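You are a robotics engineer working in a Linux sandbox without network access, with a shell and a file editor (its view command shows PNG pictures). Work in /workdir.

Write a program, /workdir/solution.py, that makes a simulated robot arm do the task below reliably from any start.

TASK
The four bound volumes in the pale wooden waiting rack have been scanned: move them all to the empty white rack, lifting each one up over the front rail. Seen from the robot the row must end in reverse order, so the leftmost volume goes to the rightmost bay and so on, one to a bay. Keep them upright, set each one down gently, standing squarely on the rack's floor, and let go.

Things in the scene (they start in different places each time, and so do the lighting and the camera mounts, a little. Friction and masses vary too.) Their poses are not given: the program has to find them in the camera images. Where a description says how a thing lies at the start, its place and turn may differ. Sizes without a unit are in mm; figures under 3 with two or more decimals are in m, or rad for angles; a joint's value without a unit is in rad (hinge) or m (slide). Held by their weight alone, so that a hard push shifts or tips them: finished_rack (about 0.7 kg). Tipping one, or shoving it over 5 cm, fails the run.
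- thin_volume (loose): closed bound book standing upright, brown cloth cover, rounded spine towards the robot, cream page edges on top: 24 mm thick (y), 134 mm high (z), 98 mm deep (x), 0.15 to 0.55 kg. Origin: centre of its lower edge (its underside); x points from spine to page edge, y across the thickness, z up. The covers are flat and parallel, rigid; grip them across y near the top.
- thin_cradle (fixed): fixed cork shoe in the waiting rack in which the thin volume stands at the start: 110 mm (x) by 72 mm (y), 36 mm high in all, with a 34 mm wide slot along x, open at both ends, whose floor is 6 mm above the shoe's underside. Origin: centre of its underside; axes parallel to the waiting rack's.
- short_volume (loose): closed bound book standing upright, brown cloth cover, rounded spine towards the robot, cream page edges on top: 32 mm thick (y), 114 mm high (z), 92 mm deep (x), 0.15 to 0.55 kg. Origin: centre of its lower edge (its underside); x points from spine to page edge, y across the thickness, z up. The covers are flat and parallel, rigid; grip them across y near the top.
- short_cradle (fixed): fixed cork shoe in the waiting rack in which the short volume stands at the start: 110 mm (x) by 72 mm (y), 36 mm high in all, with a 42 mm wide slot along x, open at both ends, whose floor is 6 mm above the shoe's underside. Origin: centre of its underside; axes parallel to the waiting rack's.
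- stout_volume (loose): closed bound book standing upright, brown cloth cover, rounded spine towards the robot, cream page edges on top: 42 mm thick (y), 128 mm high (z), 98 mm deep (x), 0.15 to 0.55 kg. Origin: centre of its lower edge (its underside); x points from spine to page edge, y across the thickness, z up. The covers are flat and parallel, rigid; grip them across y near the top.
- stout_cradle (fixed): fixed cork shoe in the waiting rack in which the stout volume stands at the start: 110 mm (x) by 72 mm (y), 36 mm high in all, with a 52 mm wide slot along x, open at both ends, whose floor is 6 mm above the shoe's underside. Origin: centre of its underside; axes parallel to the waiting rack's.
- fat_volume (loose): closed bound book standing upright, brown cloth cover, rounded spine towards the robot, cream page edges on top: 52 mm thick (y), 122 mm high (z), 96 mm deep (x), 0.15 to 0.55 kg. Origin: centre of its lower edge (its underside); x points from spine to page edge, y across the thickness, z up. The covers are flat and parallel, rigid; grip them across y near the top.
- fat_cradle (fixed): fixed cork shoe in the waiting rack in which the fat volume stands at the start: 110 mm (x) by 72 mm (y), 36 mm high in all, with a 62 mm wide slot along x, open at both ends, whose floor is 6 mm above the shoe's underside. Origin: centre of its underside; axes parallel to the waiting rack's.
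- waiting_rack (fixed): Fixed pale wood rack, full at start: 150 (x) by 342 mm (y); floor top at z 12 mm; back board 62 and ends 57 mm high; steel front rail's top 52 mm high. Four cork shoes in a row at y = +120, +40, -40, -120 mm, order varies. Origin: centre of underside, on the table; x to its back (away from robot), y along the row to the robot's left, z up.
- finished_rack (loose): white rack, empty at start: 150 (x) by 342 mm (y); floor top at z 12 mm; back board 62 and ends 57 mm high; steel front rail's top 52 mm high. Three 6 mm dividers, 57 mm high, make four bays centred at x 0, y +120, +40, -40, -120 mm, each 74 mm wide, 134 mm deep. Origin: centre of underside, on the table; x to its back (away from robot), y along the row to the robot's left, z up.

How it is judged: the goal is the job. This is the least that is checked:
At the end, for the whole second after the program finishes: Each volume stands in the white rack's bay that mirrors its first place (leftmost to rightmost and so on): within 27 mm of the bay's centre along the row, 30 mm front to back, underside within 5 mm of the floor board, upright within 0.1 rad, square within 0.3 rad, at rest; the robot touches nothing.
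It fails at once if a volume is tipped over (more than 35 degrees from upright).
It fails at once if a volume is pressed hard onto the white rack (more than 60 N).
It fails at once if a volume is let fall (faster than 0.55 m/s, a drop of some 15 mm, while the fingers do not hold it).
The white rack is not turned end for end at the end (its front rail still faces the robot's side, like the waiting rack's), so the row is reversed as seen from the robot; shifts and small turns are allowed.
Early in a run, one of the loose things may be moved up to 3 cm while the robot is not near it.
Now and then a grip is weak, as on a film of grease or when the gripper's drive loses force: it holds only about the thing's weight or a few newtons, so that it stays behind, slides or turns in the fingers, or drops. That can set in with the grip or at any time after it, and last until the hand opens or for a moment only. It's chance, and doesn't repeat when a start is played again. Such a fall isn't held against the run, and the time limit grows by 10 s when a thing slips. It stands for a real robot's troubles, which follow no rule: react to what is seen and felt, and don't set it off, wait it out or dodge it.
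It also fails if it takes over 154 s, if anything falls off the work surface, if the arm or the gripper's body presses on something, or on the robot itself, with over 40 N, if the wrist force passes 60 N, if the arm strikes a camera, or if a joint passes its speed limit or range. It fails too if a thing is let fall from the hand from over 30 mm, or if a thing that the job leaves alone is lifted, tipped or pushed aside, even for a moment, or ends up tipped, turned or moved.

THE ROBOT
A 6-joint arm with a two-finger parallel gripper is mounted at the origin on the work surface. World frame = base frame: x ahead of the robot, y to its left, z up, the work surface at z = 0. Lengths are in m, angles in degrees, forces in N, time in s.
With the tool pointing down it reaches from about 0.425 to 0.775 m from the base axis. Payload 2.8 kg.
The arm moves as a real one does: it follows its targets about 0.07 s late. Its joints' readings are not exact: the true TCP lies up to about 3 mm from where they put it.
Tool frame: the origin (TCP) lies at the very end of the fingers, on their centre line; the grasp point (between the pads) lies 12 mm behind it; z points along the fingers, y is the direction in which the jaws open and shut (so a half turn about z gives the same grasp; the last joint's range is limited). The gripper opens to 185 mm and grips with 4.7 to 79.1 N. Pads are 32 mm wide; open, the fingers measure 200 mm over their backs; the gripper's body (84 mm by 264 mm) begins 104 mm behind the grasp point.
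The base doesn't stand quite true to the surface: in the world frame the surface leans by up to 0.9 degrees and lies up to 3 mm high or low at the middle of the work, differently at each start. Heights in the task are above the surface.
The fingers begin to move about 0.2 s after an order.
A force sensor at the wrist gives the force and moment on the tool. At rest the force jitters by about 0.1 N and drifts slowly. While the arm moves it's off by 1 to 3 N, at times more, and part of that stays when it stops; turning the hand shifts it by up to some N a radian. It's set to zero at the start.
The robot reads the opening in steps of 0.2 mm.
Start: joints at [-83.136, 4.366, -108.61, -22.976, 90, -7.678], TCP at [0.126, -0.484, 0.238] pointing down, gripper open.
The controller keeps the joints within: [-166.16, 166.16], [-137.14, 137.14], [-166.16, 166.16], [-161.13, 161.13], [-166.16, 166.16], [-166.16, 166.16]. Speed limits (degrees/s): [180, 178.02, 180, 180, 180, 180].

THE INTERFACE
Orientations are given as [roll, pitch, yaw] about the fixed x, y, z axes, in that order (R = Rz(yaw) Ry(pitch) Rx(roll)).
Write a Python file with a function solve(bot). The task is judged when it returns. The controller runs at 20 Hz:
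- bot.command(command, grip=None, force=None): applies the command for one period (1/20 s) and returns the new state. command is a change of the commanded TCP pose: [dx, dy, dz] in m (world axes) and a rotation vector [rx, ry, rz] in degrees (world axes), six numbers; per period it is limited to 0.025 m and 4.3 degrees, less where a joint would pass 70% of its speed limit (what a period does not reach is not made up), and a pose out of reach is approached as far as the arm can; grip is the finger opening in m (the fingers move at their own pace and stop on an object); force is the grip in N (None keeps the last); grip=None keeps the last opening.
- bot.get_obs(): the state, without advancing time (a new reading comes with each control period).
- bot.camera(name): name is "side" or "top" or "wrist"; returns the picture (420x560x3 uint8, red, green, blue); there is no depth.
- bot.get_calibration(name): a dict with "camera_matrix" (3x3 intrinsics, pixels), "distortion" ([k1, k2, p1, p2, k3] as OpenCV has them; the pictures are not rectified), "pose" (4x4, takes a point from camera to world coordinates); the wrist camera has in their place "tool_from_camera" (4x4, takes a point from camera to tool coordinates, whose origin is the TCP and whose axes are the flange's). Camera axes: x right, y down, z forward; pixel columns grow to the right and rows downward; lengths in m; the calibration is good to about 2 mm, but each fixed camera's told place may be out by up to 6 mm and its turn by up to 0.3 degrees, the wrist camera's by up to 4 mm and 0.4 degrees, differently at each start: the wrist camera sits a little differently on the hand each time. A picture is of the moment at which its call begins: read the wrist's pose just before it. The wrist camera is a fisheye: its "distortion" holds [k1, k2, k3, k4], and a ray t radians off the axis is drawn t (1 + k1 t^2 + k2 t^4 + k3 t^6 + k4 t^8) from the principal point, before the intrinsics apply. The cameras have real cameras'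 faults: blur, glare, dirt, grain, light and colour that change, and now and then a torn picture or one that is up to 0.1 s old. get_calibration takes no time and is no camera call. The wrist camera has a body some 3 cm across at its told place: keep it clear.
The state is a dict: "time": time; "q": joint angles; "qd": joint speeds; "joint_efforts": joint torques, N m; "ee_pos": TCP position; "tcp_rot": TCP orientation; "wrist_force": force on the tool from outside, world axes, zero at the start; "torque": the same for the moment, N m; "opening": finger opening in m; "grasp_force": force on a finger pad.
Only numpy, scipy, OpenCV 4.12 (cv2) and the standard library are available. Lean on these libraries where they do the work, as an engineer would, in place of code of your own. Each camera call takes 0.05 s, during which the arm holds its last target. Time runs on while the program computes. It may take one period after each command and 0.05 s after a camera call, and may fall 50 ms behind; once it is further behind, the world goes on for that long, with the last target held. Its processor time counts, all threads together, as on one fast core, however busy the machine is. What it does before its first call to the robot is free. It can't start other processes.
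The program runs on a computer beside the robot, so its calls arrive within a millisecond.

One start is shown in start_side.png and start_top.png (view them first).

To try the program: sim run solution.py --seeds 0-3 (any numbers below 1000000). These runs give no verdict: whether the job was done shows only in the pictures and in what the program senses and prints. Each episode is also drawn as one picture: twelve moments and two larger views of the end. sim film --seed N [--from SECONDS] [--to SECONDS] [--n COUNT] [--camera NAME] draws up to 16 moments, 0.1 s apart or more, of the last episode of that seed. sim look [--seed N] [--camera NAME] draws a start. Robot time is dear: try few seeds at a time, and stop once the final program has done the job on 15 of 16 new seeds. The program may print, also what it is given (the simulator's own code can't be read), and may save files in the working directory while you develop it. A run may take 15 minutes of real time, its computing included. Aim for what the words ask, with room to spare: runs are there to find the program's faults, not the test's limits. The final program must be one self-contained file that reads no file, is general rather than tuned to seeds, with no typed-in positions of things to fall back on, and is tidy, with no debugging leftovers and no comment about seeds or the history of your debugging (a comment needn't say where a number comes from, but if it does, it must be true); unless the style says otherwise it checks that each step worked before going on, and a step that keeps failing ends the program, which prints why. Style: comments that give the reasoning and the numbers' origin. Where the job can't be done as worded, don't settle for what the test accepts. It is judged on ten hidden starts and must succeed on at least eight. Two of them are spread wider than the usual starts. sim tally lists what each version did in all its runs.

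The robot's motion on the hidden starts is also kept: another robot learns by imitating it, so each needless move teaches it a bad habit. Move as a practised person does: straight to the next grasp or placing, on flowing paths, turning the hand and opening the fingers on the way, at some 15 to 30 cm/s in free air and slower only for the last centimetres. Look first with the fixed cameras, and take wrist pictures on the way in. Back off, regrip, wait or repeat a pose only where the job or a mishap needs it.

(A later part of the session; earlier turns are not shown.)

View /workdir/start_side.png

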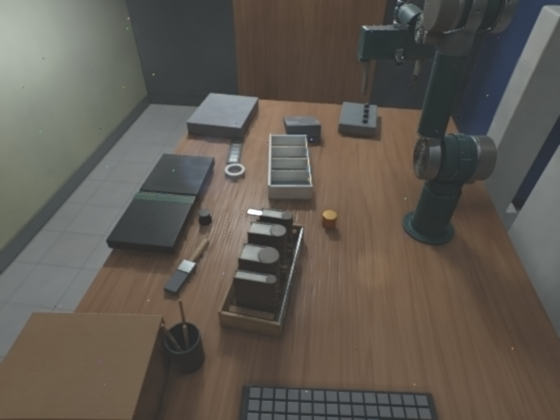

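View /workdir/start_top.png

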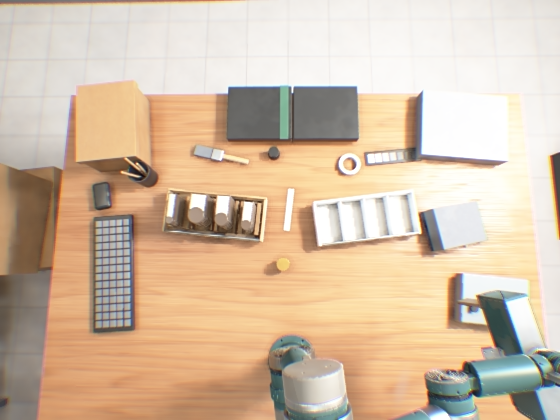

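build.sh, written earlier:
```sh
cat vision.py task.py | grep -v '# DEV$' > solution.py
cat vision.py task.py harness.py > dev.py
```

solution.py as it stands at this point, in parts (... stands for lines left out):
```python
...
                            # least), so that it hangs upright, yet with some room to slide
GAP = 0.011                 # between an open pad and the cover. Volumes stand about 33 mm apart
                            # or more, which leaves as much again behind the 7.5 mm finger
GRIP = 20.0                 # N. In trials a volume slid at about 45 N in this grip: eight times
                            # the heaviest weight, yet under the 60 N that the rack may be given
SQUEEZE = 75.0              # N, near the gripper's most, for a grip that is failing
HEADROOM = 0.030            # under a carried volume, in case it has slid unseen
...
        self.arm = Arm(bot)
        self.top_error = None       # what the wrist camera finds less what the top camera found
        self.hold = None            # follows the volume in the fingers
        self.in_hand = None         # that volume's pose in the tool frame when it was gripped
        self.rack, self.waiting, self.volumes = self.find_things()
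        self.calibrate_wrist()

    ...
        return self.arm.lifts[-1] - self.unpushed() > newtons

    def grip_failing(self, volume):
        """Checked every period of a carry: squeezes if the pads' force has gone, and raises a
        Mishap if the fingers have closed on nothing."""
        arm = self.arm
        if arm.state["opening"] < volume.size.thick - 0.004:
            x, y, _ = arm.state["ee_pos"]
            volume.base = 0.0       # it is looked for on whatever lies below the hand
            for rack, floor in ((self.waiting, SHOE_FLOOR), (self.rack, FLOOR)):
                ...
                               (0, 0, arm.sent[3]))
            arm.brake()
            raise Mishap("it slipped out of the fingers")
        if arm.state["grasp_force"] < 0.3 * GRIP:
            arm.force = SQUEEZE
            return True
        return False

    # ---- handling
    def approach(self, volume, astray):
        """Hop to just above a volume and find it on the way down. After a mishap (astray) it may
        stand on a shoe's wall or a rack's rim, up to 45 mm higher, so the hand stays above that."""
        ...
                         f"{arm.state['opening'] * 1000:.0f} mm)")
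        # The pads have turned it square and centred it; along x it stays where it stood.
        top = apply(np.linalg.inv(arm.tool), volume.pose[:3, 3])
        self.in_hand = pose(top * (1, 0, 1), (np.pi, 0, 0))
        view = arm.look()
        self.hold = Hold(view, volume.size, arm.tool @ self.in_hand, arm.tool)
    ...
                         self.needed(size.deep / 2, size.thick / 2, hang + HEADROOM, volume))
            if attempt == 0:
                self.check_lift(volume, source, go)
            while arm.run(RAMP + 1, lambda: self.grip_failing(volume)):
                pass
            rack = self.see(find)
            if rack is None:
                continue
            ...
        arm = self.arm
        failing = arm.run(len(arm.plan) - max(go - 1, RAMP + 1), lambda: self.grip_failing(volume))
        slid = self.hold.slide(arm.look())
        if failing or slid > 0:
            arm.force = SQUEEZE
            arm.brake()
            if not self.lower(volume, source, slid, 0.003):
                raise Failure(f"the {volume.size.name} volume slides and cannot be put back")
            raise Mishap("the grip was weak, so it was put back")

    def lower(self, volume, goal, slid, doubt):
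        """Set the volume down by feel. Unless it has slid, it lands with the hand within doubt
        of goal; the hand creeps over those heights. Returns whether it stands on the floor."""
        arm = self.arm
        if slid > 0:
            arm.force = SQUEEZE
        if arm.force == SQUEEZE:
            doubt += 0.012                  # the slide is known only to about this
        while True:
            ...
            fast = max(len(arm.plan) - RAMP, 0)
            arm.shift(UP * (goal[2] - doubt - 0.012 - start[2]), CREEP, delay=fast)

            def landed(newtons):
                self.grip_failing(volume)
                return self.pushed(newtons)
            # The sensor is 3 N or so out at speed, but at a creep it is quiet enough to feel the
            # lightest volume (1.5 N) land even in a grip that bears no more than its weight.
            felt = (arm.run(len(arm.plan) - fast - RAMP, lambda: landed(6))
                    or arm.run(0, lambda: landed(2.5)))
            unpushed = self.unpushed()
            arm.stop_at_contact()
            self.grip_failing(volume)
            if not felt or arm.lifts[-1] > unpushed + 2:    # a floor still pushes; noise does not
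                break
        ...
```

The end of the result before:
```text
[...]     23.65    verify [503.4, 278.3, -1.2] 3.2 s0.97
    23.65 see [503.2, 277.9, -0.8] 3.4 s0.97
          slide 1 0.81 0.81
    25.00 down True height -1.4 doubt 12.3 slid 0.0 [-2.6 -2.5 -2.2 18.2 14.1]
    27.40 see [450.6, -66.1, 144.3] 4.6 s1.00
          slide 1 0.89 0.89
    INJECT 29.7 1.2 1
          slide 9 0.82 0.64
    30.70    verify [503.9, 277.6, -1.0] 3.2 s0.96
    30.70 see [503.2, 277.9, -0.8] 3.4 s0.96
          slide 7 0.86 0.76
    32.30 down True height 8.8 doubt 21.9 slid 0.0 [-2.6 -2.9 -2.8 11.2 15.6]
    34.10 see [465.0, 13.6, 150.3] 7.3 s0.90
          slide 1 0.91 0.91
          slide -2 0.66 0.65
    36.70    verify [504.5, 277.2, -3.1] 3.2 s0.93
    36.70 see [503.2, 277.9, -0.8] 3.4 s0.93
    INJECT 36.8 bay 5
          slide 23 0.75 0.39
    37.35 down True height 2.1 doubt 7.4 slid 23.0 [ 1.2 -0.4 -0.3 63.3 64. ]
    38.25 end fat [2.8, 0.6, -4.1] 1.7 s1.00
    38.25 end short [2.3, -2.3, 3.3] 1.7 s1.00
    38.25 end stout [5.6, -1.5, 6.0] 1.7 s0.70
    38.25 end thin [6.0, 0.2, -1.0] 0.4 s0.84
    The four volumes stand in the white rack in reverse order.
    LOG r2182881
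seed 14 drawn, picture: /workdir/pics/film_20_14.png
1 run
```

```bash
cd /workdir; python3 - <<'E'
s=open('task.py').read()
def rep(a,b):
    global s
    assert s.count(a)==1,a
    s=s.replace(a,b)
rep('''GRIP = 20.0                 # N. In trials a volume slid at about 45 N in this grip: eight times
                            # the heaviest weight, yet under the 60 N that the rack may be given''','''GRIP = 16.0                 # N. In trials a volume slid at about 2.3 times the grip, so this bears
                            # over six times the heaviest but gives way before the rack gets 60 N''')
rep('''        """Checked every period of a carry: squeezes if the pads' force has gone, and raises a
        Mishap if the fingers have closed on nothing."""''','''        """Checked every period of a carry: whether the pads' force has gone. Raises a Mishap if
        the fingers have closed on nothing."""''')
rep('''        if arm.state["grasp_force"] < 0.3 * GRIP:
            arm.force = SQUEEZE
            return True
        return False
''','''        return arm.state["grasp_force"] < 0.4 * GRIP
''')
rep('''self.grip_failing(volume)):
                pass
''','''self.grip_failing(volume)):
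                arm.force = SQUEEZE
''')
rep('''        if failing or slid > 0:
            arm.force = SQUEEZE
            arm.brake()
            if not self.lower(volume, source, slid, 0.003):
                raise Failure(f"the {volume.size.name} volume slides and cannot be put back")
''','''        if failing or slid > 0:
            stood = volume.pose
            arm.force = SQUEEZE
            arm.brake()
            if not self.lower(volume, source, slid, 0.003):
                raise Failure(f"the {volume.size.name} volume slides and cannot be put back")
            volume.pose = stood
''')
rep('''            def landed(newtons):
                self.grip_failing(volume)
                return self.pushed(newtons)
''','')
rep('''        if slid > 0:
            arm.force = SQUEEZE
        if arm''','''
        def landed(newtons):
            # No squeeze for a grip that fails only now: the volume may land early, at speed,
            # and must then be able to give way in the fingers.
            self.grip_failing(volume)
            return self.pushed(newtons)

        if slid > 0:
            arm.force = SQUEEZE
        if arm''')
open('task.py','w').write(s)
E
sh build.sh
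(cat dev.py; echo "FAULTS={1:('bay',5),2:('bay',12),3:(0.4,8),5:(1.1,10)}"; cat inject.py) > inj.py; sim run inj.py --seeds 14-15 | grep -v "slide -\?[0-3] "
```

```text
seed 14: ran (22.25 s)
  peaks (forces smoothed over 0.04 s; joint_speed as a share of its limit): {'wrist_N': 40.52, 'joint_speed': 0.38}
  printed:
    0.00 top [477.7, 287.5, 0.0] 4.0 s1.00 [('thin', 1.0), ('stout', 1.0), ('short', 1.0), ('fat', 1.0)]
    0.05 fingers [-0.9, -0.3, -2.4] 0.0 s1.00
    2.15 row [461.5, -106.7, -1.7] 5.4 s0.84
    2.15 see [467.2, -225.9, 138.3] 4.9 s0.98
    2.90 top rack [501.6, 274.8, 0.0] 4.0 s1.00
    6.55 see [503.3, 277.9, -0.7] 3.4 s0.99
    INJECT 6.7 bay 5
          slide 35 0.42 0.27
    7.10 down True height -0.6 doubt 14.8 slid 35.0 [-5.1 -0.5  0.3 25.  41.5]
    10.20 see [472.3, -144.9, 130.3] 5.2 s1.00
    14.05    verify [503.6, 286.8, -0.5] 3.0 s0.81
    14.05 see [503.6, 287.2, -0.2] 3.0 s0.83
    INJECT 14.2 bay 12
          slide 35 0.68 0.2
    14.60 down True height -1.3 doubt 12.4 slid 35.0 [-2.9  0.   0.  36.7 41.4]
    16.90 see [450.8, -66.2, 144.3] 4.7 s1.00
    INJECT 18.35 0.4 8
          slide 4 0.89 0.85
    19.35 MISHAP
    stout volume: it slipped out of the fingers.
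    20.45 see [464.8, 22.0, 144.3] 6.4 s0.00
    20.80 see [451.8, 20.8, 144.3] 6.8 s0.00
    20.85 see [452.1, 20.9, 144.3] 7.0 s0.00
    20.90 see [452.1, 20.9, 144.3] 7.1 s0.00
    Stopped: the stout volume is not to be seen upright where it was left.
    LOG r2183940
seed 15: ran (24.4 s)
  peaks (forces smoothed over 0.04 s; joint_speed as a share of its limit): {'wrist_N': 22.29, 'joint_speed': 0.32}
  printed:
    0.00 top [470.5, -188.0, 0.0] -2.8 s1.00 [('stout', 1.0), ('thin', 1.0), ('fat', 1.0), ('short', 1.0)]
    0.05 fingers [1.1, -4.9, -4.4] 0.0 s1.00
    3.85 row [549.4, 182.4, -4.4] -9.2 s0.92
    3.85 see [562.3, 301.1, 141.6] -8.2 s1.00
    4.60 top rack [490.2, -175.5, 0.0] -2.7 s1.00
    8.25 see [489.7, -179.0, -3.4] -3.1 s1.00
    INJECT 8.45 bay 5
          slide 15 0.78 0.49
    8.90 down True height 5.5 doubt 14.5 slid 15.0 [ 0.1  0.5  1.3  3.5 -0.6]
    11.70 see [567.4, 220.0, 147.6] -8.5 s0.94
          slide -4 0.56 0.52
    15.55    verify [489.5, -176.3, -8.2] -3.1 s0.92
    15.55 see [489.7, -179.0, -3.4] -3.1 s0.92
    INJECT 15.7 bay 12
          slide 10 0.62 0.57
    16.60 down True height 8.5 doubt 12.0 slid 0.0 [ 1.2  1.1  1.3 19.9 22.8]
    18.95 see [551.9, 141.1, 135.6] -9.0 s1.00
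    INJECT 20.45 0.4 8
    21.45 MISHAP
    fat volume: it slipped out of the fingers.
    22.60 see [526.2, 58.1, 135.6] -9.3 s0.00
    22.95 see [516.0, 75.9, 135.6] -7.4 s0.00
    23.00 see [516.2, 75.9, 135.6] -7.5 s0.00
    23.05 see [561.4, 41.7, 135.6] -8.3 s0.59
    Stopped: the fat volume is not to be seen upright where it was left.
    LOG r2183946
seed 14 drawn, picture: /workdir/pics/film_22_14.png
seed 15 drawn, picture: /workdir/pics/film_22_15.png
2 run
```

```bash
cd /workdir; python3 viz.py r2183940 6 21; cp w0.png w1.png; python3 viz.py r2183946 18 24; python3 -c "
import cv2,numpy as np
cv2.imwrite('w1.png',np.vstack([cv2.imread('w1.png'),cv2.imread('w0.png')]))"
```

View /workdir/w1.png

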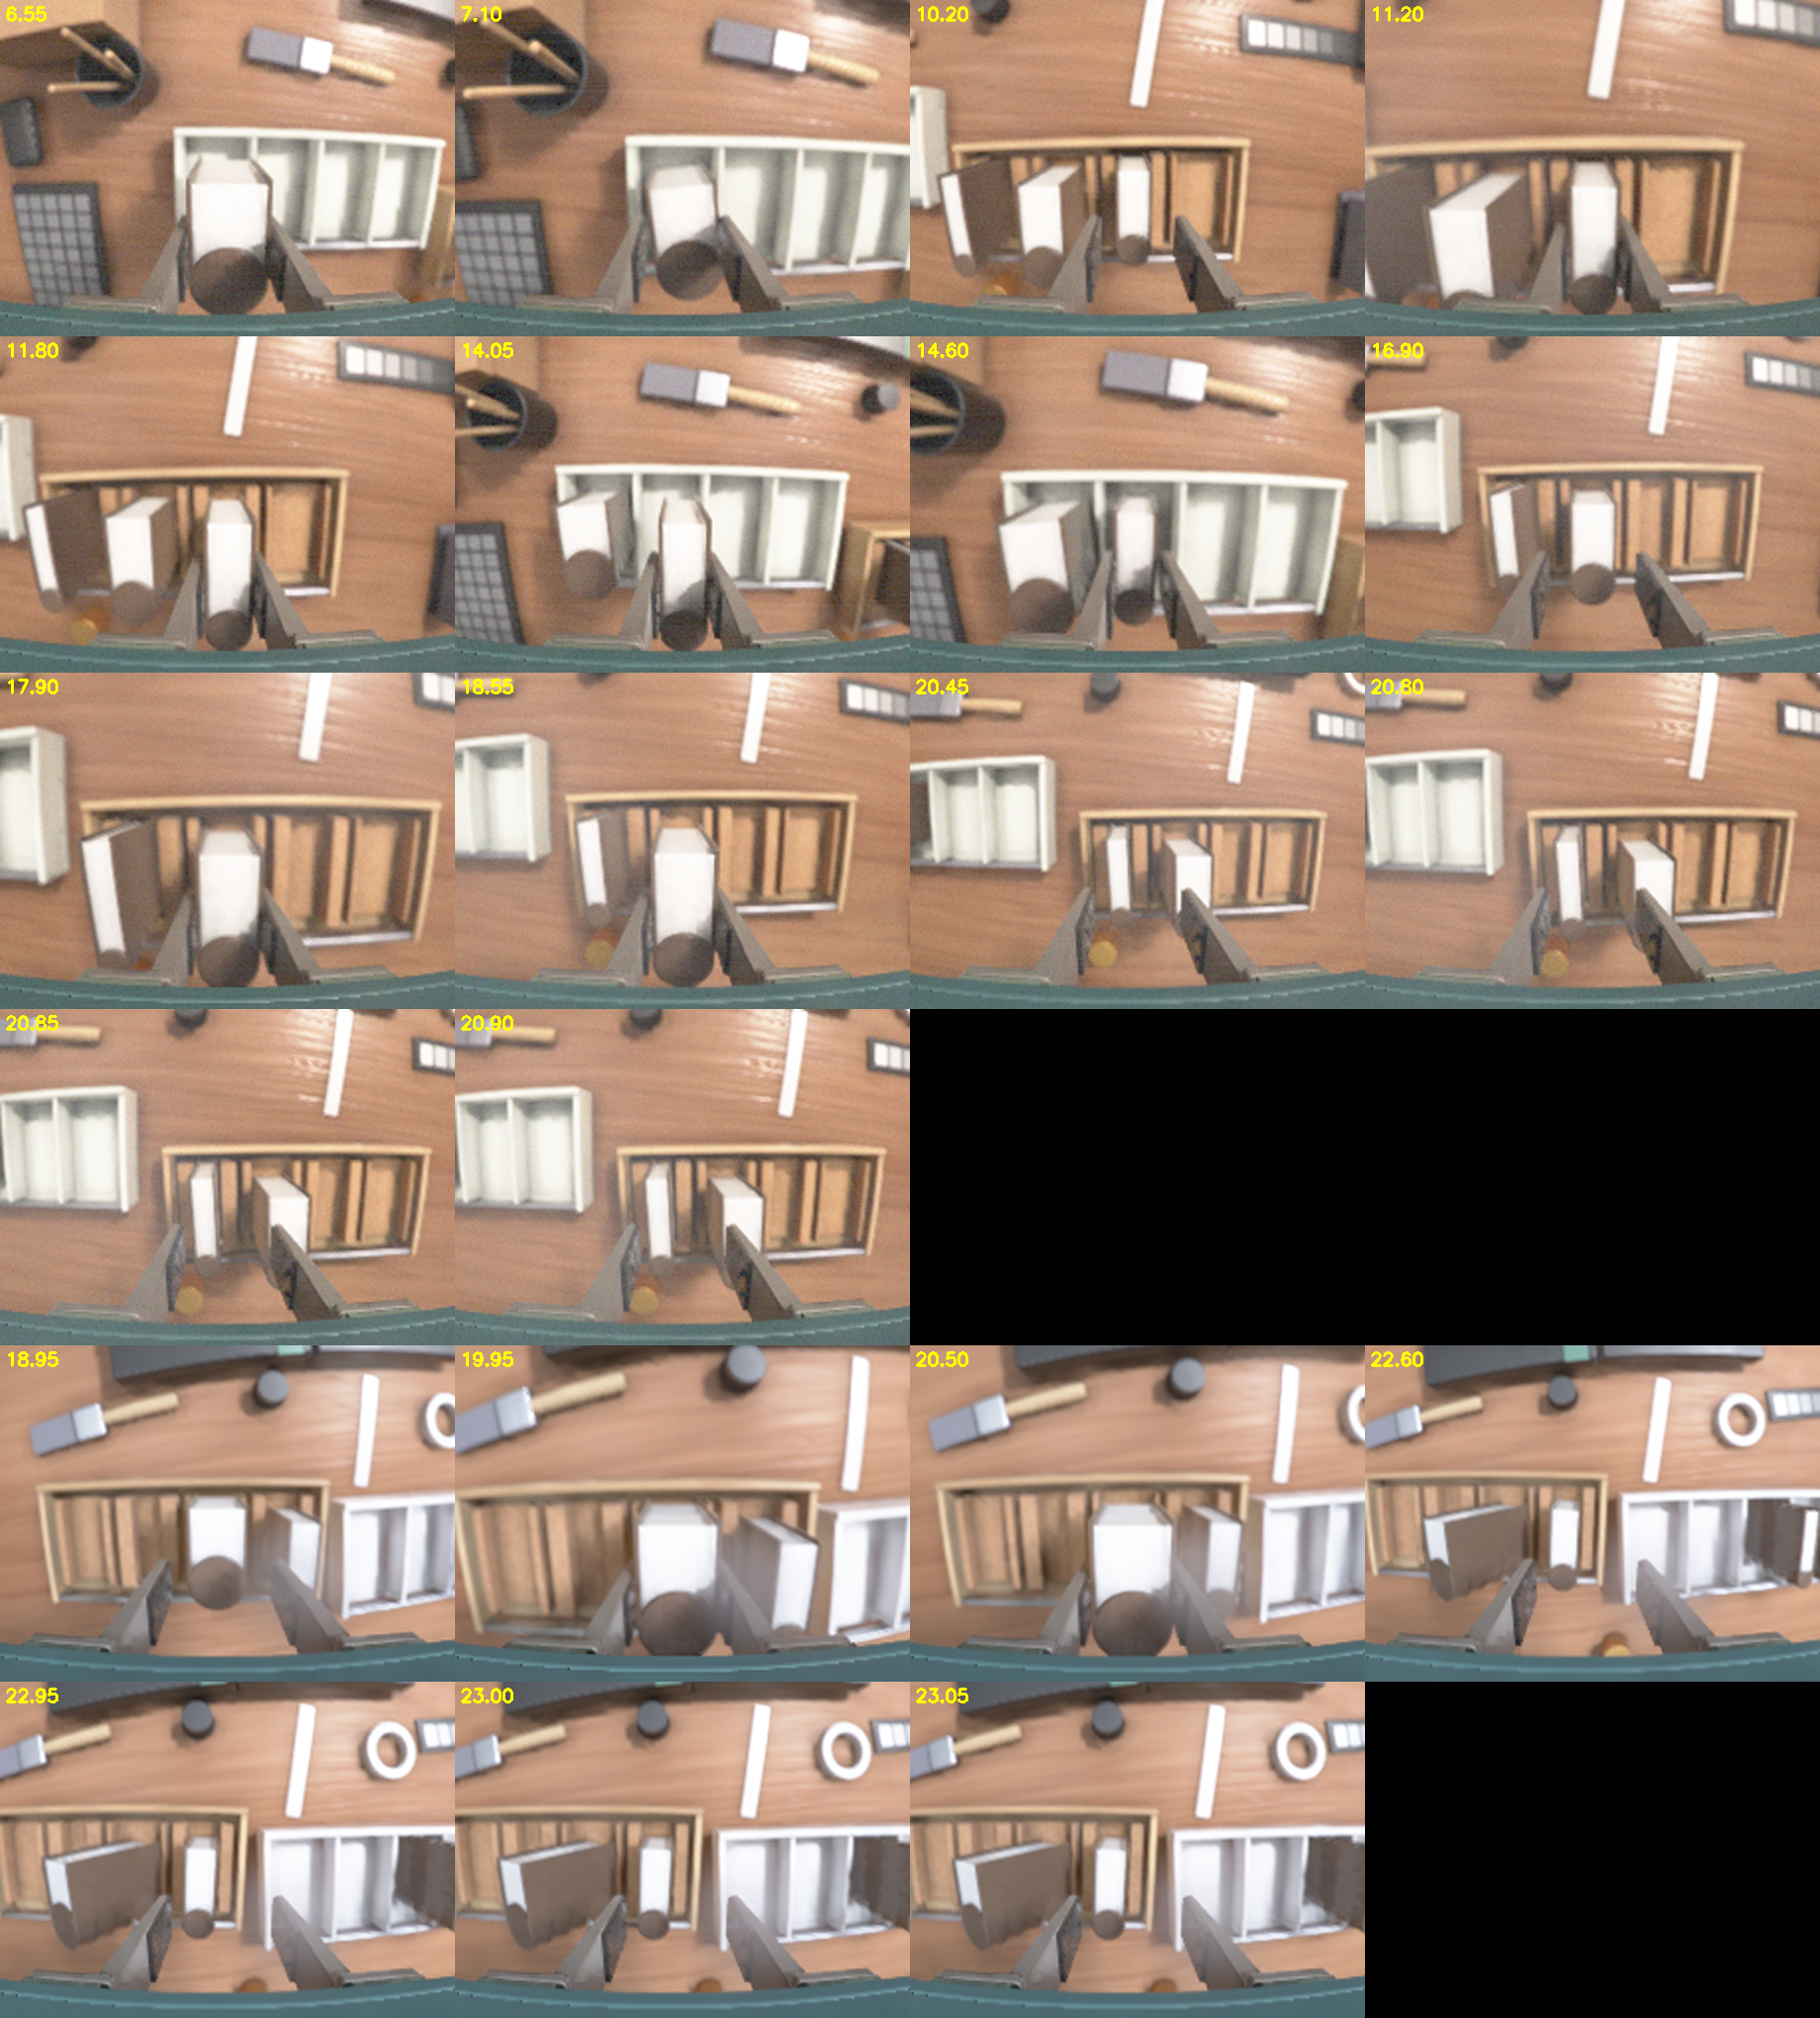

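```bash
cd /workdir; python3 - <<'E'
s=open('task.py').read()
def rep(a,b):
    global s
    assert s.count(a)==1,a
    s=s.replace(a,b)
a=s.index('''            x, y, _ = arm.state["ee_pos"]'''); b=s.index('''            arm.brake()
            raise Mishap("it slipped''')
s=s[:a]+"            self.guess_landing(volume)\n"+s[b:]
rep('''    # ---- handling
''','''    def guess_landing(self, volume):
        """Where to look for a lost volume: at its old place if the hand has hardly left that,
        otherwise on whatever lies below the hand."""
        x, y, _ = self.arm.state["ee_pos"]
        if np.linalg.norm((x, y) - self.stood[:2, 3]) < 0.06:
            volume.pose = self.stood
            return
        volume.base = 0.0
        for rack, floor in ((self.waiting, SHOE_FLOOR), (self.rack, FLOOR)):
            if np.all(np.abs(apply(np.linalg.inv(rack), (x, y, 0))[:2]) < (RACK_X, RACK_Y)):
                volume.base = floor
        volume.pose = pose((x, y, self.waiting[2, 3] + volume.base + volume.size.high),
                           (0, 0, self.arm.sent[3]))

    # ---- handling
''')
rep("            stood = volume.pose\n","")
rep("volume.pose = stood","volume.pose = self.stood")
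rep('''        self.in_hand = None         # that volume's pose in the tool frame when it was gripped
''','''        self.stood = None           # that volume's pose when it was gripped
        self.in_hand = None         # the same in the tool frame
''')
rep('''        self.in_hand = pose(top * (1, 0, 1), (np.pi, 0, 0))''','''        self.stood, self.in_hand = volume.pose, pose(top * (1, 0, 1), (np.pi, 0, 0))''')
open('task.py','w').write(s)
E
sh build.sh
(cat dev.py; echo "FAULTS={1:(0.3,4),3:(0.2,6),5:('bay',4)}"; cat inject.py) > inj.py; sim run inj.py --seeds 14-15 | grep -v "slide -\?[0-3] "
```

```text
seed 14: ran (38.0 s)
  peaks (forces smoothed over 0.04 s; joint_speed as a share of its limit): {'wrist_N': 28.23, 'joint_speed': 0.4}
  printed:
    0.00 top [477.7, 287.5, 0.0] 4.0 s1.00 [('thin', 1.0), ('stout', 1.0), ('short', 1.0), ('fat', 1.0)]
    0.05 fingers [-0.9, -0.3, -2.4] 0.0 s1.00
    2.15 row [461.5, -106.7, -1.7] 5.4 s0.84
    2.15 see [467.2, -225.9, 138.3] 4.9 s0.98
    2.90 top rack [501.6, 274.8, 0.0] 4.0 s1.00
    INJECT 3.55 0.3 4
    4.35 MISHAP
    fat volume: it slipped out of the fingers.
    5.55 see [458.0, -228.6, 138.3] 0.6 s0.95
    6.60 top rack [501.6, 274.8, 0.0] 4.0 s1.00
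    10.25 see [503.2, 277.9, -0.9] 3.4 s0.99
    11.70 down True height -1.0 doubt 14.9 slid 0.0 [-4.3 -4.3 -4.2  0.9  4.3]
    14.80 see [472.7, -144.7, 130.3] 5.0 s1.00
    INJECT 16.05 0.2 6
          slide 35 0.85 0.09
    16.95 MISHAP
    short volume: it slipped out of the fingers.
    17.85 see [485.8, -143.9, 130.3] 6.7 s0.70
    22.05    verify [503.4, 277.9, -1.3] 3.3 s0.96
    22.05 see [503.2, 277.9, -0.9] 3.4 s0.96
    23.40 down True height -0.8 doubt 12.3 slid 0.0 [-2.7 -2.5 -2.5 14.3 12. ]
    25.80 see [450.6, -66.3, 144.3] 4.6 s1.00
    29.10    verify [503.7, 278.2, 1.6] 3.4 s0.87
    29.10 see [503.2, 277.9, -0.9] 3.4 s0.87
    INJECT 29.25 bay 4
          slide 17 0.28 0.19
    29.75 down True height 19.9 doubt 9.9 slid 0.0 [ 0.3  0.4 -0.3 31.7 27.6]
    31.55 see [453.9, 12.1, 150.3] 7.5 s1.00
    34.10    verify [504.1, 275.4, -10.9] 3.3 s0.64
    34.10 see [504.2, 275.3, -10.9] 3.3 s0.64
    34.45    verify [504.2, 275.2, -10.7] 3.4 s0.66
    34.45 see [503.2, 277.9, -0.9] 3.4 s0.66
    35.60 down True height 2.0 doubt 7.5 slid 0.0 [-1.9 -2.1 -2.1 13.5 17.9]
    36.65 end fat [3.0, -0.3, -3.9] 1.4 s0.98
    36.65 end short [-2.6, 1.8, -3.4] 0.7 s0.95
    36.65 end stout [-12.8, -4.1, 17.0] 1.1 s0.55
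    stout volume: set down in its bay, but unclear in the last picture.
    36.65 end thin [0.6, -0.1, -1.3] -0.0 s1.00
    The four volumes stand in the white rack in reverse order.
    LOG r2185705
seed 15: ran (38.6 s)
  peaks (forces smoothed over 0.04 s; joint_speed as a share of its limit): {'wrist_N': 29.02, 'joint_speed': 0.34}
  printed:
    0.00 top [470.5, -188.0, 0.0] -2.8 s1.00 [('stout', 1.0), ('thin', 1.0), ('fat', 1.0), ('short', 1.0)]
    0.05 fingers [1.1, -4.9, -4.4] 0.0 s1.00
    3.85 row [549.4, 182.4, -4.4] -9.2 s0.92
    3.85 see [562.3, 301.1, 141.6] -8.2 s1.00
    4.60 top rack [490.2, -175.5, 0.0] -2.7 s1.00
    INJECT 5.25 0.3 4
          slide 9 0.91 0.81
    6.00 MISHAP
    stout volume: it slipped out of the fingers.
    7.10 see [558.8, 300.6, 141.6] -8.3 s1.00
    8.15 top rack [490.2, -175.5, 0.0] -2.7 s1.00
    11.80 see [489.9, -179.0, -3.5] -3.1 s1.00
    13.45 down True height -5.6 doubt 14.5 slid 0.0 [-2.9 -3.  -2.9 10.7 12.1]
    16.35 see [557.8, 221.4, 147.6] -8.8 s1.00
    INJECT 17.6 0.2 6
          slide 19 0.88 0.57
    18.50 MISHAP
    thin volume: it slipped out of the fingers.
    19.35 see [552.4, 220.9, 147.6] -8.6 s1.00
    23.45    verify [489.6, -177.1, -6.7] -3.1 s0.96
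    23.45 see [489.9, -179.0, -3.5] -3.1 s0.96
    24.65 down True height 2.7 doubt 12.0 slid 0.0 [-2.  -2.3 -2.1  1.4  7.4]
    27.00 see [551.9, 141.2, 135.6] -9.0 s1.00
    30.20    verify [489.7, -178.9, -4.5] -3.0 s0.97
    30.20 see [489.9, -179.0, -3.5] -3.1 s0.97
    INJECT 30.35 bay 4
          slide 17 0.43 0.24
    30.85 down True height 2.7 doubt 9.5 slid 17.0 [ 0.7 -0.5  1.1 30.1 28.8]
    32.50 see [528.0, 64.5, 127.6] -9.3 s1.00
    34.95    verify [489.6, -177.8, -9.2] -3.0 s0.77
    34.95 see [489.9, -179.0, -3.5] -3.1 s0.77
    36.15 down True height 0.4 doubt 7.0 slid 0.0 [-1.3 -1.3 -0.3 16.3 22.5]
    37.25 end stout [0.2, 0.7, -8.2] -0.1 s1.00
    37.25 end thin [0.9, 1.0, -0.3] -0.3 s1.00
    37.25 end fat [-11.4, 3.9, 0.2] 0.2 s0.95
    37.25 end short [-0.5, -0.4, -2.8] 0.1 s1.00
    The four volumes stand in the white rack in reverse order.
    LOG r2185685
seed 14 drawn, picture: /workdir/pics/film_24_14.png
seed 15 drawn, picture: /workdir/pics/film_24_15.png
2 run
```

View /workdir/pics/film_24_14.png

```bash
cd /workdir; sed -n 1,420p solution.py; awk 'length>105' solution.py; wc solution.py
```

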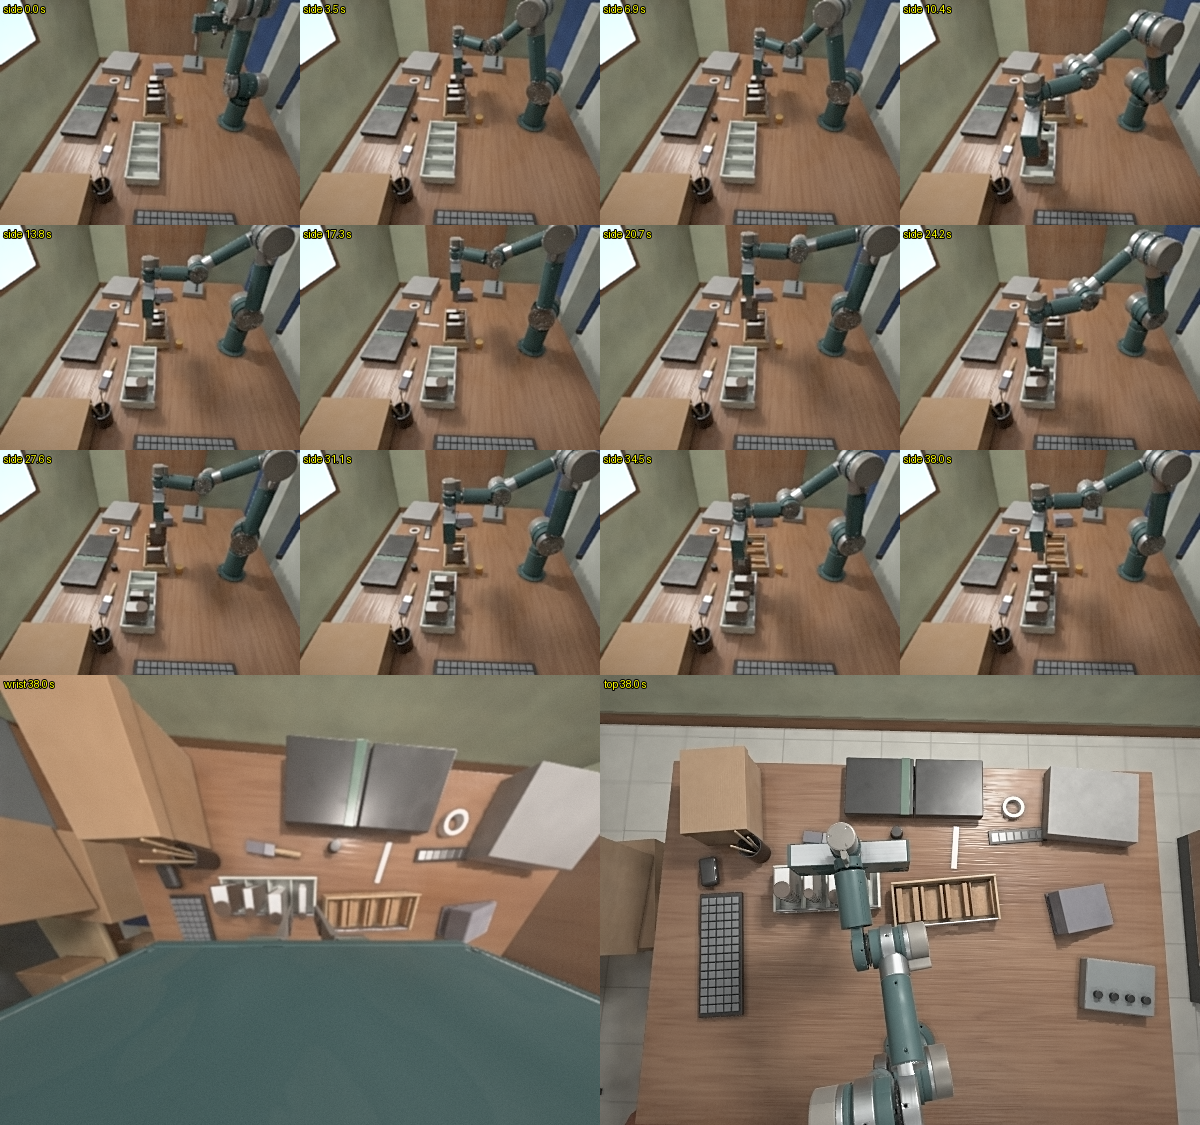

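```text
"""Move four bound volumes from the waiting rack to the white rack, reversing their order.

The top camera finds the racks and tells the volumes apart. For each volume the hand then makes
one arc to it and one arc to its bay; a wrist picture on the way down corrects each arc, and the
floor is found by feel. Units are m, rad, N and s; poses are 4x4 matrices.
"""
import itertools
from collections import namedtuple

import cv2
import numpy as np
from scipy.optimize import linear_sum_assignment
from scipy.spatial.transform import Rotation

cv2.setNumThreads(1)        # processor time is counted over all threads

# ---------------------------------------------------------------- the things
# Sizes in m, from the task unless marked "pictures" (measured in wrist pictures).
Size = namedtuple("Size", "name thick high deep")
SIZES = (Size("thin", 0.024, 0.134, 0.098), Size("short", 0.032, 0.114, 0.092),
         Size("stout", 0.042, 0.128, 0.098), Size("fat", 0.052, 0.122, 0.096))
ROW = (0.120, 0.040, -0.040, -0.120)    # shoes and bays, from the robot's left to its right
RACK_X, RACK_Y = 0.075, 0.171           # half the depth and half the length of a rack
FLOOR, RIM, BACK = 0.012, 0.057, 0.062  # heights of floor, ends and back; the rail is lower
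SHOE_FLOOR = FLOOR + 0.006
COVER = 0.0025              # the page block is set in by this much all round (pictures)
PAD_X = 0.016               # half the width of a pad
FINGER = 0.0075             # thickness of a finger: (200 - 185) / 2 mm
PALM = 0.116                # from the TCP back to the gripper's body: 12 + 104 mm


def pose(xyz=(0, 0, 0), rpy=(0, 0, 0)):
    """4x4 matrix from a position and roll, pitch, yaw in rad."""
    m = np.eye(4)
    m[:3, :3] = Rotation.from_euler("xyz", rpy).as_matrix()
    m[:3, 3] = xyz
    return m


def apply(m, points):
    return np.asarray(points) @ m[:3, :3].T + m[:3, 3]


def yaw_of(m):
    return np.arctan2(m[1, 0], m[0, 0])


# An outline is an n x 9 array: points on a thing's edges, in its own frame, each with the
# direction across the edge from its bright side to its dark side, and the direction along it.
def edge(start, end, to_dark, count):
    directions = np.concatenate([to_dark, np.subtract(end, start)])
    return np.hstack([np.linspace(start, end, count), np.tile(directions, (count, 1))])


def page_outline(size):
    """The cream page block, notched by the round spine. A volume's pose is that of the
    centre of its top, since the top is what is seen and gripped."""
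    r, z = size.thick / 2, -0.001
    half, far, hub = r - COVER, size.deep / 2 - COVER, r - size.deep / 2
    sides = [edge((hub + 0.6 * r + 0.004, s * half, z), (far - 0.004, s * half, z), (0, s, 0), 14)
             for s in (-1, 1)]
    fore = edge((far, 0.003 - half, z), (far, half - 0.003, z), (1, 0, 0), 8)
    a = np.linspace(-0.6, 0.6, 8)
    out = np.column_stack([np.cos(a), np.sin(a), 0 * a])
    notch = np.hstack([(hub, 0, 0) + r * out, -out, np.cross(out, (0, 0, 1))])
    return np.vstack(sides + [fore, notch])


def rack_outline():
    """The white rack's rim against the darker table."""
    x, y = RACK_X - 0.008, RACK_Y - 0.008
    return np.vstack([edge((RACK_X, -y, BACK), (RACK_X, y, BACK), (1, 0, 0), 40),
                      edge((-x, RACK_Y, RIM), (x, RACK_Y, RIM), (0, 1, 0), 25),
                      edge((-x, -RACK_Y, RIM), (x, -RACK_Y, RIM), (0, -1, 0), 25)])


def moved_outline(outline, m):
    """The outline of a thing at pose m, in the frame that m is given in."""
    turned = (outline.reshape(-1, 3) @ m[:3, :3].T).reshape(-1, 9)
    return turned + np.pad(m[:3, 3], (0, 6))


def finger_outline(opening):
    """The tip and the rear edge of each black pad against the table, in the tool frame."""
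    parts = []
    for s in (-1, 1):
        y = s * opening / 2
        parts += [edge((-0.012, y, 0), (0.012, y, 0), (0, s, 0), 12),
                  edge((-PAD_X, y, -0.005), (-PAD_X, y, -0.045), (1, 0, 0), 12)]
    return np.vstack(parts)


def volume_box(size, at):
    """A box that hides what lies behind it: its pose and two opposite corners. It ends 6 mm
    below the top so that it does not hide the volume's own pages."""
    return at, (-size.deep / 2, -size.thick / 2, -size.high), (size.deep / 2, size.thick / 2, -0.006)


def body_box(tool):
    """The gripper's body, 84 by 264 mm; its near face is rounded off (pictures)."""
    return tool, (-0.036, -0.132, -0.2), (0.036, 0.132, -PALM - 0.004)


def finger_boxes(tool, opening):
    return [(tool, (-PAD_X, y, -PALM), (PAD_X, y + FINGER, 0))
            for y in (opening / 2, -opening / 2 - FINGER)]


# -------------------------------------------------------------------- vision
Fit = namedtuple("Fit", "pose share")   # share: the part of the outline found in the picture


class View:
    """One picture, with the camera's pose, in which outlines can be fitted."""

    def __init__(self, picture, calibration, camera_pose):
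        self.k, self.dist = calibration["camera_matrix"], calibration["distortion"]
        self.fisheye = "tool_from_camera" in calibration
        self.pose, self.from_world = camera_pose, np.linalg.inv(camera_pose)
        # Red is left out: white and cream differ from wood and brown cloth in green and blue.
        grey = cv2.transform(picture.astype(np.float32), np.array([[0, 0.5, 0.5]]))
        self.grey = cv2.GaussianBlur(grey, (0, 0), 0.7)
        self.slope = cv2.merge([cv2.Sobel(self.grey, -1, 1, 0, scale=1 / 8),
                                cv2.Sobel(self.grey, -1, 0, 1, scale=1 / 8)])

    def project(self, points):
        rays = apply(self.from_world, points).reshape(-1, 1, 3)
        if self.fisheye:
            pixels = cv2.fisheye.distortPoints(rays[..., :2] / rays[..., 2:], self.k, self.dist)
        else:
            pixels = cv2.projectPoints(rays, np.zeros(3), np.zeros(3), self.k, self.dist)[0]
        return pixels.reshape(-1, 2)

    def visible(self, points, boxes):
        """Which points have a free line of sight past the boxes, grown by 4 mm for their error."""
        free = np.ones(len(points), bool)
        for at, low, high in boxes:
            to_box = np.linalg.inv(at)
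            eye = apply(to_box, self.pose[:3, 3])
            ray = apply(to_box, points) - eye + 1e-12
            a, b = (np.subtract(low, 0.004) - eye) / ray, (np.add(high, 0.004) - eye) / ray
            enter, leave = np.minimum(a, b).max(1), np.maximum(a, b).min(1)
            free &= (enter > leave) | (enter > 1) | (leave < 0)
        return free

    def _linearise(self, outline, at):
        """Pixels of an outline, its bright-to-dark normals there, and the pixels' motion per
        unit of x, y, z, roll, pitch and yaw of the thing in its own frame."""
        p, step = outline[:, :3], 1e-4
        pixels = self.project(apply(at, np.vstack([p] + [p + step * e for e in np.eye(3)])))
        pixels = pixels.reshape(4, -1, 2)
        shift = (pixels[1:] - pixels[0]).transpose(1, 2, 0) / step
        turn = np.cross(p[:, None, :], shift)
        along = np.einsum("nij,nj->ni", shift, outline[:, 6:])
        normal = np.column_stack([along[:, 1], -along[:, 0]])
        normal *= np.sign(np.einsum("ni,nij,nj->n", normal, shift, outline[:, 3:6]))[:, None]
        normal /= np.linalg.norm(normal, axis=1, keepdims=True) + 1e-12
        return pixels[0], normal, np.concatenate([shift, turn], axis=2)

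    def _contrast(self, pixels, normal):
        """Fall in brightness per pixel across the edges; pixels is n x m x 2."""
        slope = cv2.remap(self.slope, pixels.astype(np.float32), None, cv2.INTER_LINEAR)
        return -(slope[..., 0] * normal[:, :1] + slope[..., 1] * normal[:, 1:])

    def fit(self, outline, guess, reach, boxes=()):
        """Fit an outline near a guessed pose. reach is how far off the guess may be in
        x, y, z, roll, pitch and yaw, in the thing's frame; 0 holds that coordinate."""
        reach, total = np.asarray(reach, float), len(outline)
        outline = outline[self.visible(apply(guess, outline[:, :3]), boxes)]
        if len(outline) < 0.3 * total:
            return Fit(guess, 0.0)

        # First a grid search in steps of about 2 pixels over x, y and yaw, and over z if that
        # is in much doubt. The square root stops a few harsh edges from deciding it.
        pixels, normal, motion = self._linearise(outline[::2], guess)
        sweep = reach * np.sqrt(np.mean(np.sum(motion ** 2, axis=1), axis=0))
        steps = np.round(sweep / 2).astype(int) * (1, 1, reach[2] > 0.015, 0, 0, 1)
        axes = [np.linspace(-r, r, 2 * n + 1) if n else [0.0] for r, n in zip(reach, steps)]
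        grid = np.array(np.meshgrid(*axes), np.float32).reshape(6, -1)
        trial = np.dstack([pixels[:, i:i + 1] + motion[:, i] @ grid for i in (0, 1)])
        score = np.sqrt(np.maximum(self._contrast(trial, normal), 0)).sum(0)
        moved = grid[:, np.argmax(score)].astype(float)

        # Then Gauss-Newton on the sub-pixel edge nearest to each point, outliers weighted down.
        offsets = np.arange(-2.5, 2.51, 0.25)
        for _ in range(4):
            pixels, normal, motion = self._linearise(outline, guess @ pose(moved[:3], moved[3:]))
            profile = self._contrast(pixels[:, None] + offsets[:, None] * normal[:, None], normal)
            peak = profile.max(1)
            crest = np.maximum(profile - 0.7 * peak[:, None], 0) + 1e-9
            miss = crest @ offsets / crest.sum(1)
            strong = peak > 3.0     # grey levels per pixel; wood grain and noise stay below it
            weight = strong / (1 + (miss / 0.6) ** 2)
            rows = np.einsum("ni,nij->nj", normal, motion) * reach
            scaled = np.divide(moved, reach, out=np.zeros(6), where=reach > 0)
            moved += reach * np.linalg.solve(rows.T @ (weight[:, None] * rows) + np.eye(6),
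                                             rows.T @ (weight * miss) - scaled)
        return Fit(guess @ pose(moved[:3], moved[3:]), np.mean(strong & (np.abs(miss) < 1.0)))


CELL = 0.004                # m per pixel of the plan views; the top camera resolves about 3 mm


def plan_view(flat, view, frame, half_x, half_y):
    """The undistorted picture flat, redrawn on frame's x-y plane: rows run along x."""
    nx, ny = round(half_x / CELL), round(half_y / CELL)
    cells = np.array([[0, CELL, -nx * CELL], [CELL, 0, -ny * CELL], [0, 0, 0], [0, 0, 1]])
    homography = view.k @ (view.from_world @ frame @ cells)[:3]
    return cv2.warpPerspective(flat, homography, (2 * ny + 1, 2 * nx + 1),
                               flags=cv2.INTER_LINEAR | cv2.WARP_INVERSE_MAP,
                               borderMode=cv2.BORDER_REPLICATE)


def template(half_x, half_y, bright):
    """A plan view of the region bright(x, y), drawn five times finer and then averaged."""
    nx, ny = 2 * round(half_x / CELL) + 1, 2 * round(half_y / CELL) + 1
    x, y = (np.mgrid[:5 * nx, :5 * ny] + 0.5) * CELL / 5
    fine = bright(x - nx * CELL / 2, y - ny * CELL / 2).astype(np.float32)
    return cv2.GaussianBlur(cv2.resize(fine, (ny, nx), interpolation=cv2.INTER_AREA), (0, 0), 0.6)


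def page_template(size):
    r = size.thick / 2
    hub = r - size.deep / 2
    return template(0.056, 0.036, lambda x, y: (np.abs(y) < r - COVER) & (np.hypot(x - hub, y) > r)
                    & (x > hub) & (x < size.deep / 2 - COVER))


PAGE_TEMPLATES = [page_template(size) for size in SIZES]
RACK_TEMPLATE = template(RACK_X + 0.016, RACK_Y + 0.016,
                         lambda x, y: (np.abs(x) < RACK_X) & (np.abs(y) < RACK_Y))


def match(plan, pattern):
    """Normalised correlation with the pattern centred on each cell; it shrugs off glare."""
    score = cv2.matchTemplate(plan, pattern, cv2.TM_CCOEFF_NORMED)
    nx, ny = np.array(pattern.shape) // 2
    return cv2.copyMakeBorder(score, nx, nx, ny, ny, cv2.BORDER_CONSTANT, value=0)


def best_cell(score, frame):
    """The highest score in a plan view, and the pose on the table beneath it."""
    cell = np.unravel_index(np.argmax(score), score.shape)
    x, y = (np.array(cell) - np.array(score.shape) // 2) * CELL
    return score[cell], frame @ pose((x, y, -frame[2, 3]))


def survey(view):
    """Search the arm's reach in the top picture for both racks. Returns the white rack's rough
    pose and the (size, rough pose) of the volumes from left to right."""
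    flat = cv2.undistort(view.grey, view.k, view.dist)
    middle = (0.425 + 0.775) / 2
    racks, rows = [], []
    for yaw in np.radians(np.arange(-36, 37, 4)):
        half_x = 0.26 + 0.35 * abs(np.sin(yaw))     # covers the reach however the view is turned
        frame = pose((middle, 0, RIM), (0, 0, yaw))
        racks.append(best_cell(match(plan_view(flat, view, frame, half_x, 0.62), RACK_TEMPLATE), frame))

        # Four page blocks of middling size at the shoes' spacing, each free to be a cell off.
        frame = pose((middle, 0, SHOE_FLOOR + 0.125), (0, 0, yaw))
        pages = match(plan_view(flat, view, frame, half_x, 0.62), np.mean(PAGE_TEMPLATES, axis=0))
        pages = cv2.dilate(pages, np.ones((5, 3), np.uint8))
        rows.append(best_cell(np.mean([np.roll(pages, -round(y / CELL), 1) for y in ROW], 0), frame))
    row = max(rows, key=lambda found: found[0])[1]

    # Which volume stands where: each size is tried in each shoe, at the height of its own top.
    scores, places = np.zeros((4, 4)), {}
    for (i, y), (j, size) in itertools.product(enumerate(ROW), enumerate(SIZES)):
        frame = row @ pose((0, y, SHOE_FLOOR + size.high))
        scores[i, j], places[i, j] = best_cell(
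            match(plan_view(flat, view, frame, 0.056 + 0.028, 0.036 + 0.012), PAGE_TEMPLATES[j]), frame)
    shoes, order = linear_sum_assignment(scores, maximize=True)
    volumes = [(SIZES[j], places[i, j] @ pose((0, 0, SHOE_FLOOR + SIZES[j].high))) for i, j in zip(shoes, order)]
    return max(racks, key=lambda found: found[0])[1], volumes


class Hold:
    """Measures how far a volume has slid down between the fingers. The hand's shadow makes
    false edges on a held volume, so its top is compared with how it looked when gripped."""
    SLIDES = np.arange(-15, 36) * 0.001

    def __init__(self, view, size, top, tool):
        x = np.arange(-size.deep / 2, size.deep / 2 + 0.003, 0.0012)
        y = np.arange(-size.thick / 2, size.thick / 2 + 1e-6, 0.001)
        points = apply(top, np.stack(np.meshgrid(x, y, [0.0]), -1).reshape(-1, 3))
        points = points[view.visible(points, [body_box(tool)])]
        # The camera rides on the hand, so these pixels hold for every later picture.
        slid = points - self.SLIDES[:, None, None] * top[:3, 2]
        self.pixels = view.project(slid).reshape(len(self.SLIDES), -1, 2).astype(np.float32)
        self.still = np.argmin(np.abs(self.SLIDES))
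        self.reference = self.texture(view)[self.still]

    def texture(self, view):
        """The top's detail for each slide. The logarithm takes out the lighting; edges across
        the top count most, because the camera looks along it and they move furthest."""
        light = np.log(view.grey + 20)
        detail = (np.tanh(cv2.Sobel(light, -1, 0, 1, scale=1 / 8) / 0.04)
                  + 0.3 * np.tanh((light - cv2.GaussianBlur(light, (0, 0), 1.5)) / 0.03))
        patches = cv2.remap(detail, self.pixels, None, cv2.INTER_LINEAR)
        patches -= patches.mean(1, keepdims=True)
        return patches / (np.linalg.norm(patches, axis=1, keepdims=True) + 1e-9)

    def slide(self, view):
        """The slide, or 0 if none is plain. In trials changing light mimicked up to 9 mm but
        bettered the match by 0.10 at most; true slides of 12 mm bettered it by 0.15 or more."""
        likeness = self.texture(view) @ self.reference
        best = np.argmax(likeness)
        plain = likeness[best] > max(likeness[self.still] + 0.12, 0.3) and abs(self.SLIDES[best]) > 0.0055
        return self.SLIDES[best] if plain else 0.0


# -------------------------------------------------------------------- motion
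PERIOD = 0.05
CRUISE, RISE, SINK = 0.27, 0.22, 0.13   # m/s: across, up and down in free air
CREEP = 0.025               # m/s at touchdown, which in trials pressed with 10 to 30 N
LAG = 1.5                   # periods by which the arm follows its target (0.07 s)
RAMP = 7                    # periods in which a vertical move gathers or loses its speed
MIN_RADIUS = 0.43           # the arm's inner reach is 0.425 m
UP = np.array([0, 0, 1, 0.0])           # hand places are (x, y, z, yaw), fingers pointing down
FLAT = 1 - UP


def stroke(length, speed, ramp=RAMP):
    """Progress from 0 to 1, one value a period, of a move that starts and stops smoothly."""
    cruise = np.ones(max(int(np.ceil(abs(length) / speed / PERIOD)), 1))
    steps = np.convolve(cruise, np.hanning(ramp + 2)[1:-1])
    return np.cumsum(steps) / steps.sum()


def above(at, height):
    """The hand's place, square to a pose and this far above it."""
    return np.array([at[0, 3], at[1, 3], at[2, 3] + height, yaw_of(at)])


class Arm:
    """The arm's plan is a queue of steps, one a period. Strokes are added on top of one
    another, so corners are rounded and corrections blend in without a stop."""

    def __init__(self, bot):
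        self.bot = bot
        self.state = bot.get_obs()
        self.sent = np.append(self.state["ee_pos"], np.radians(self.state["tcp_rot"][2]))
        self.plan, self.last = np.zeros((0, 4)), np.zeros(4)
        self.grip, self.force = None, None
        self.lifts = []     # history of the upward force on the hand
        self.calibration = {name: bot.get_calibration(name) for name in ("top", "wrist")}
        self.mount = self.calibration["wrist"]["tool_from_camera"]

    @property
    def tool(self):
        return pose(self.state["ee_pos"], np.radians(self.state["tcp_rot"]))

    @property
    def goal(self):
        return self.sent + self.plan.sum(0)

    def add(self, path, delay=0):
        end = delay + len(path)
        self.plan = np.pad(self.plan, ((0, max(end - len(self.plan), 0)), (0, 0)))
        self.plan[delay:end] += np.diff(path, axis=0, prepend=0)

    def shift(self, change, speed, ramp=RAMP, delay=0):
        """Add a straight stroke to the plan; returns how many periods it takes."""
        path = np.outer(stroke(np.linalg.norm(change[:3]), speed, ramp), change)
        self.add(path, delay)
        return len(path)

    def step(self):
        self.last, self.plan = self.plan[:1].sum(0), self.plan[1:]
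        self.sent = self.sent + self.last
        self.state = self.bot.command([*self.last[:3], 0, 0, np.degrees(self.last[3])],
                                      grip=self.grip, force=self.force)
        self.lifts.append(self.state["wrist_force"][2])

    def run(self, leave=0, until=lambda: False):
        """Follow the plan up to its last few periods; True if until() ended it first."""
        while len(self.plan) > leave:
            self.step()
            if until():
                return True
        return False

    def wait(self, until, seconds):
        for _ in range(round(seconds / PERIOD)):
            if until():
                return True
            self.step()
        return until()

    def resync(self):
        """The controller drops whatever part of a step is out of reach. The arm normally
        follows within 4 mm, so a larger gap means that the target is not where it was sent."""
        gap = self.state["ee_pos"] - (self.sent - LAG * self.last)[:3]
        self.sent[:3] += gap * (np.abs(gap) > 0.007)

    def brake(self):
        """Drop the plan and come to rest within a quarter of a second."""
        self.plan = np.outer(np.linspace(0.8, 0, 5), self.last)
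        self.run()

    def stop_at_contact(self):
        """The target runs ahead of the arm; take that lead back so that nothing is pressed."""
        self.plan = np.outer([self.state["ee_pos"][2] - self.sent[2]], UP)
        self.step()

    def look(self, name="wrist"):
        """Take a picture. The target is held for the period that this takes, so a move under
        way gets that period's step half before and half after."""
        if len(self.plan) > 2:
            self.plan[[0, 2]] += self.plan[1] / 2
            self.plan = np.delete(self.plan, 1, axis=0)
            self.step()
        self.state = self.bot.get_obs()
        calibration = self.calibration[name]
        at = self.tool @ self.mount if name == "wrist" else calibration["pose"]
        return View(self.bot.camera(name), calibration, at)

    def hop(self, goal, needed):
        """Plan one arc up, across and down to goal, above the heights needed(xy) on the way.
        The way across ends as the last stroke begins to slow, RAMP periods before the end:
    volumes = [(SIZES[j], places[i, j] @ pose((0, 0, SHOE_FLOOR + SIZES[j].high))) for i, j in zip(shoes, order)]
        plain = likeness[best] > max(likeness[self.still] + 0.12, 0.3) and abs(self.SLIDES[best]) > 0.0055
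            fit = view.fit(finger_outline(arm.state["opening"]), arm.tool, (0.007, 0.007, 0.005, 0, 0, 0))
        if any(np.linalg.norm((fit.pose - v.pose)[:2, 3]) < 0.03 for v in self.volumes if v is not volume):
  833  5426 41513 solution.py
```

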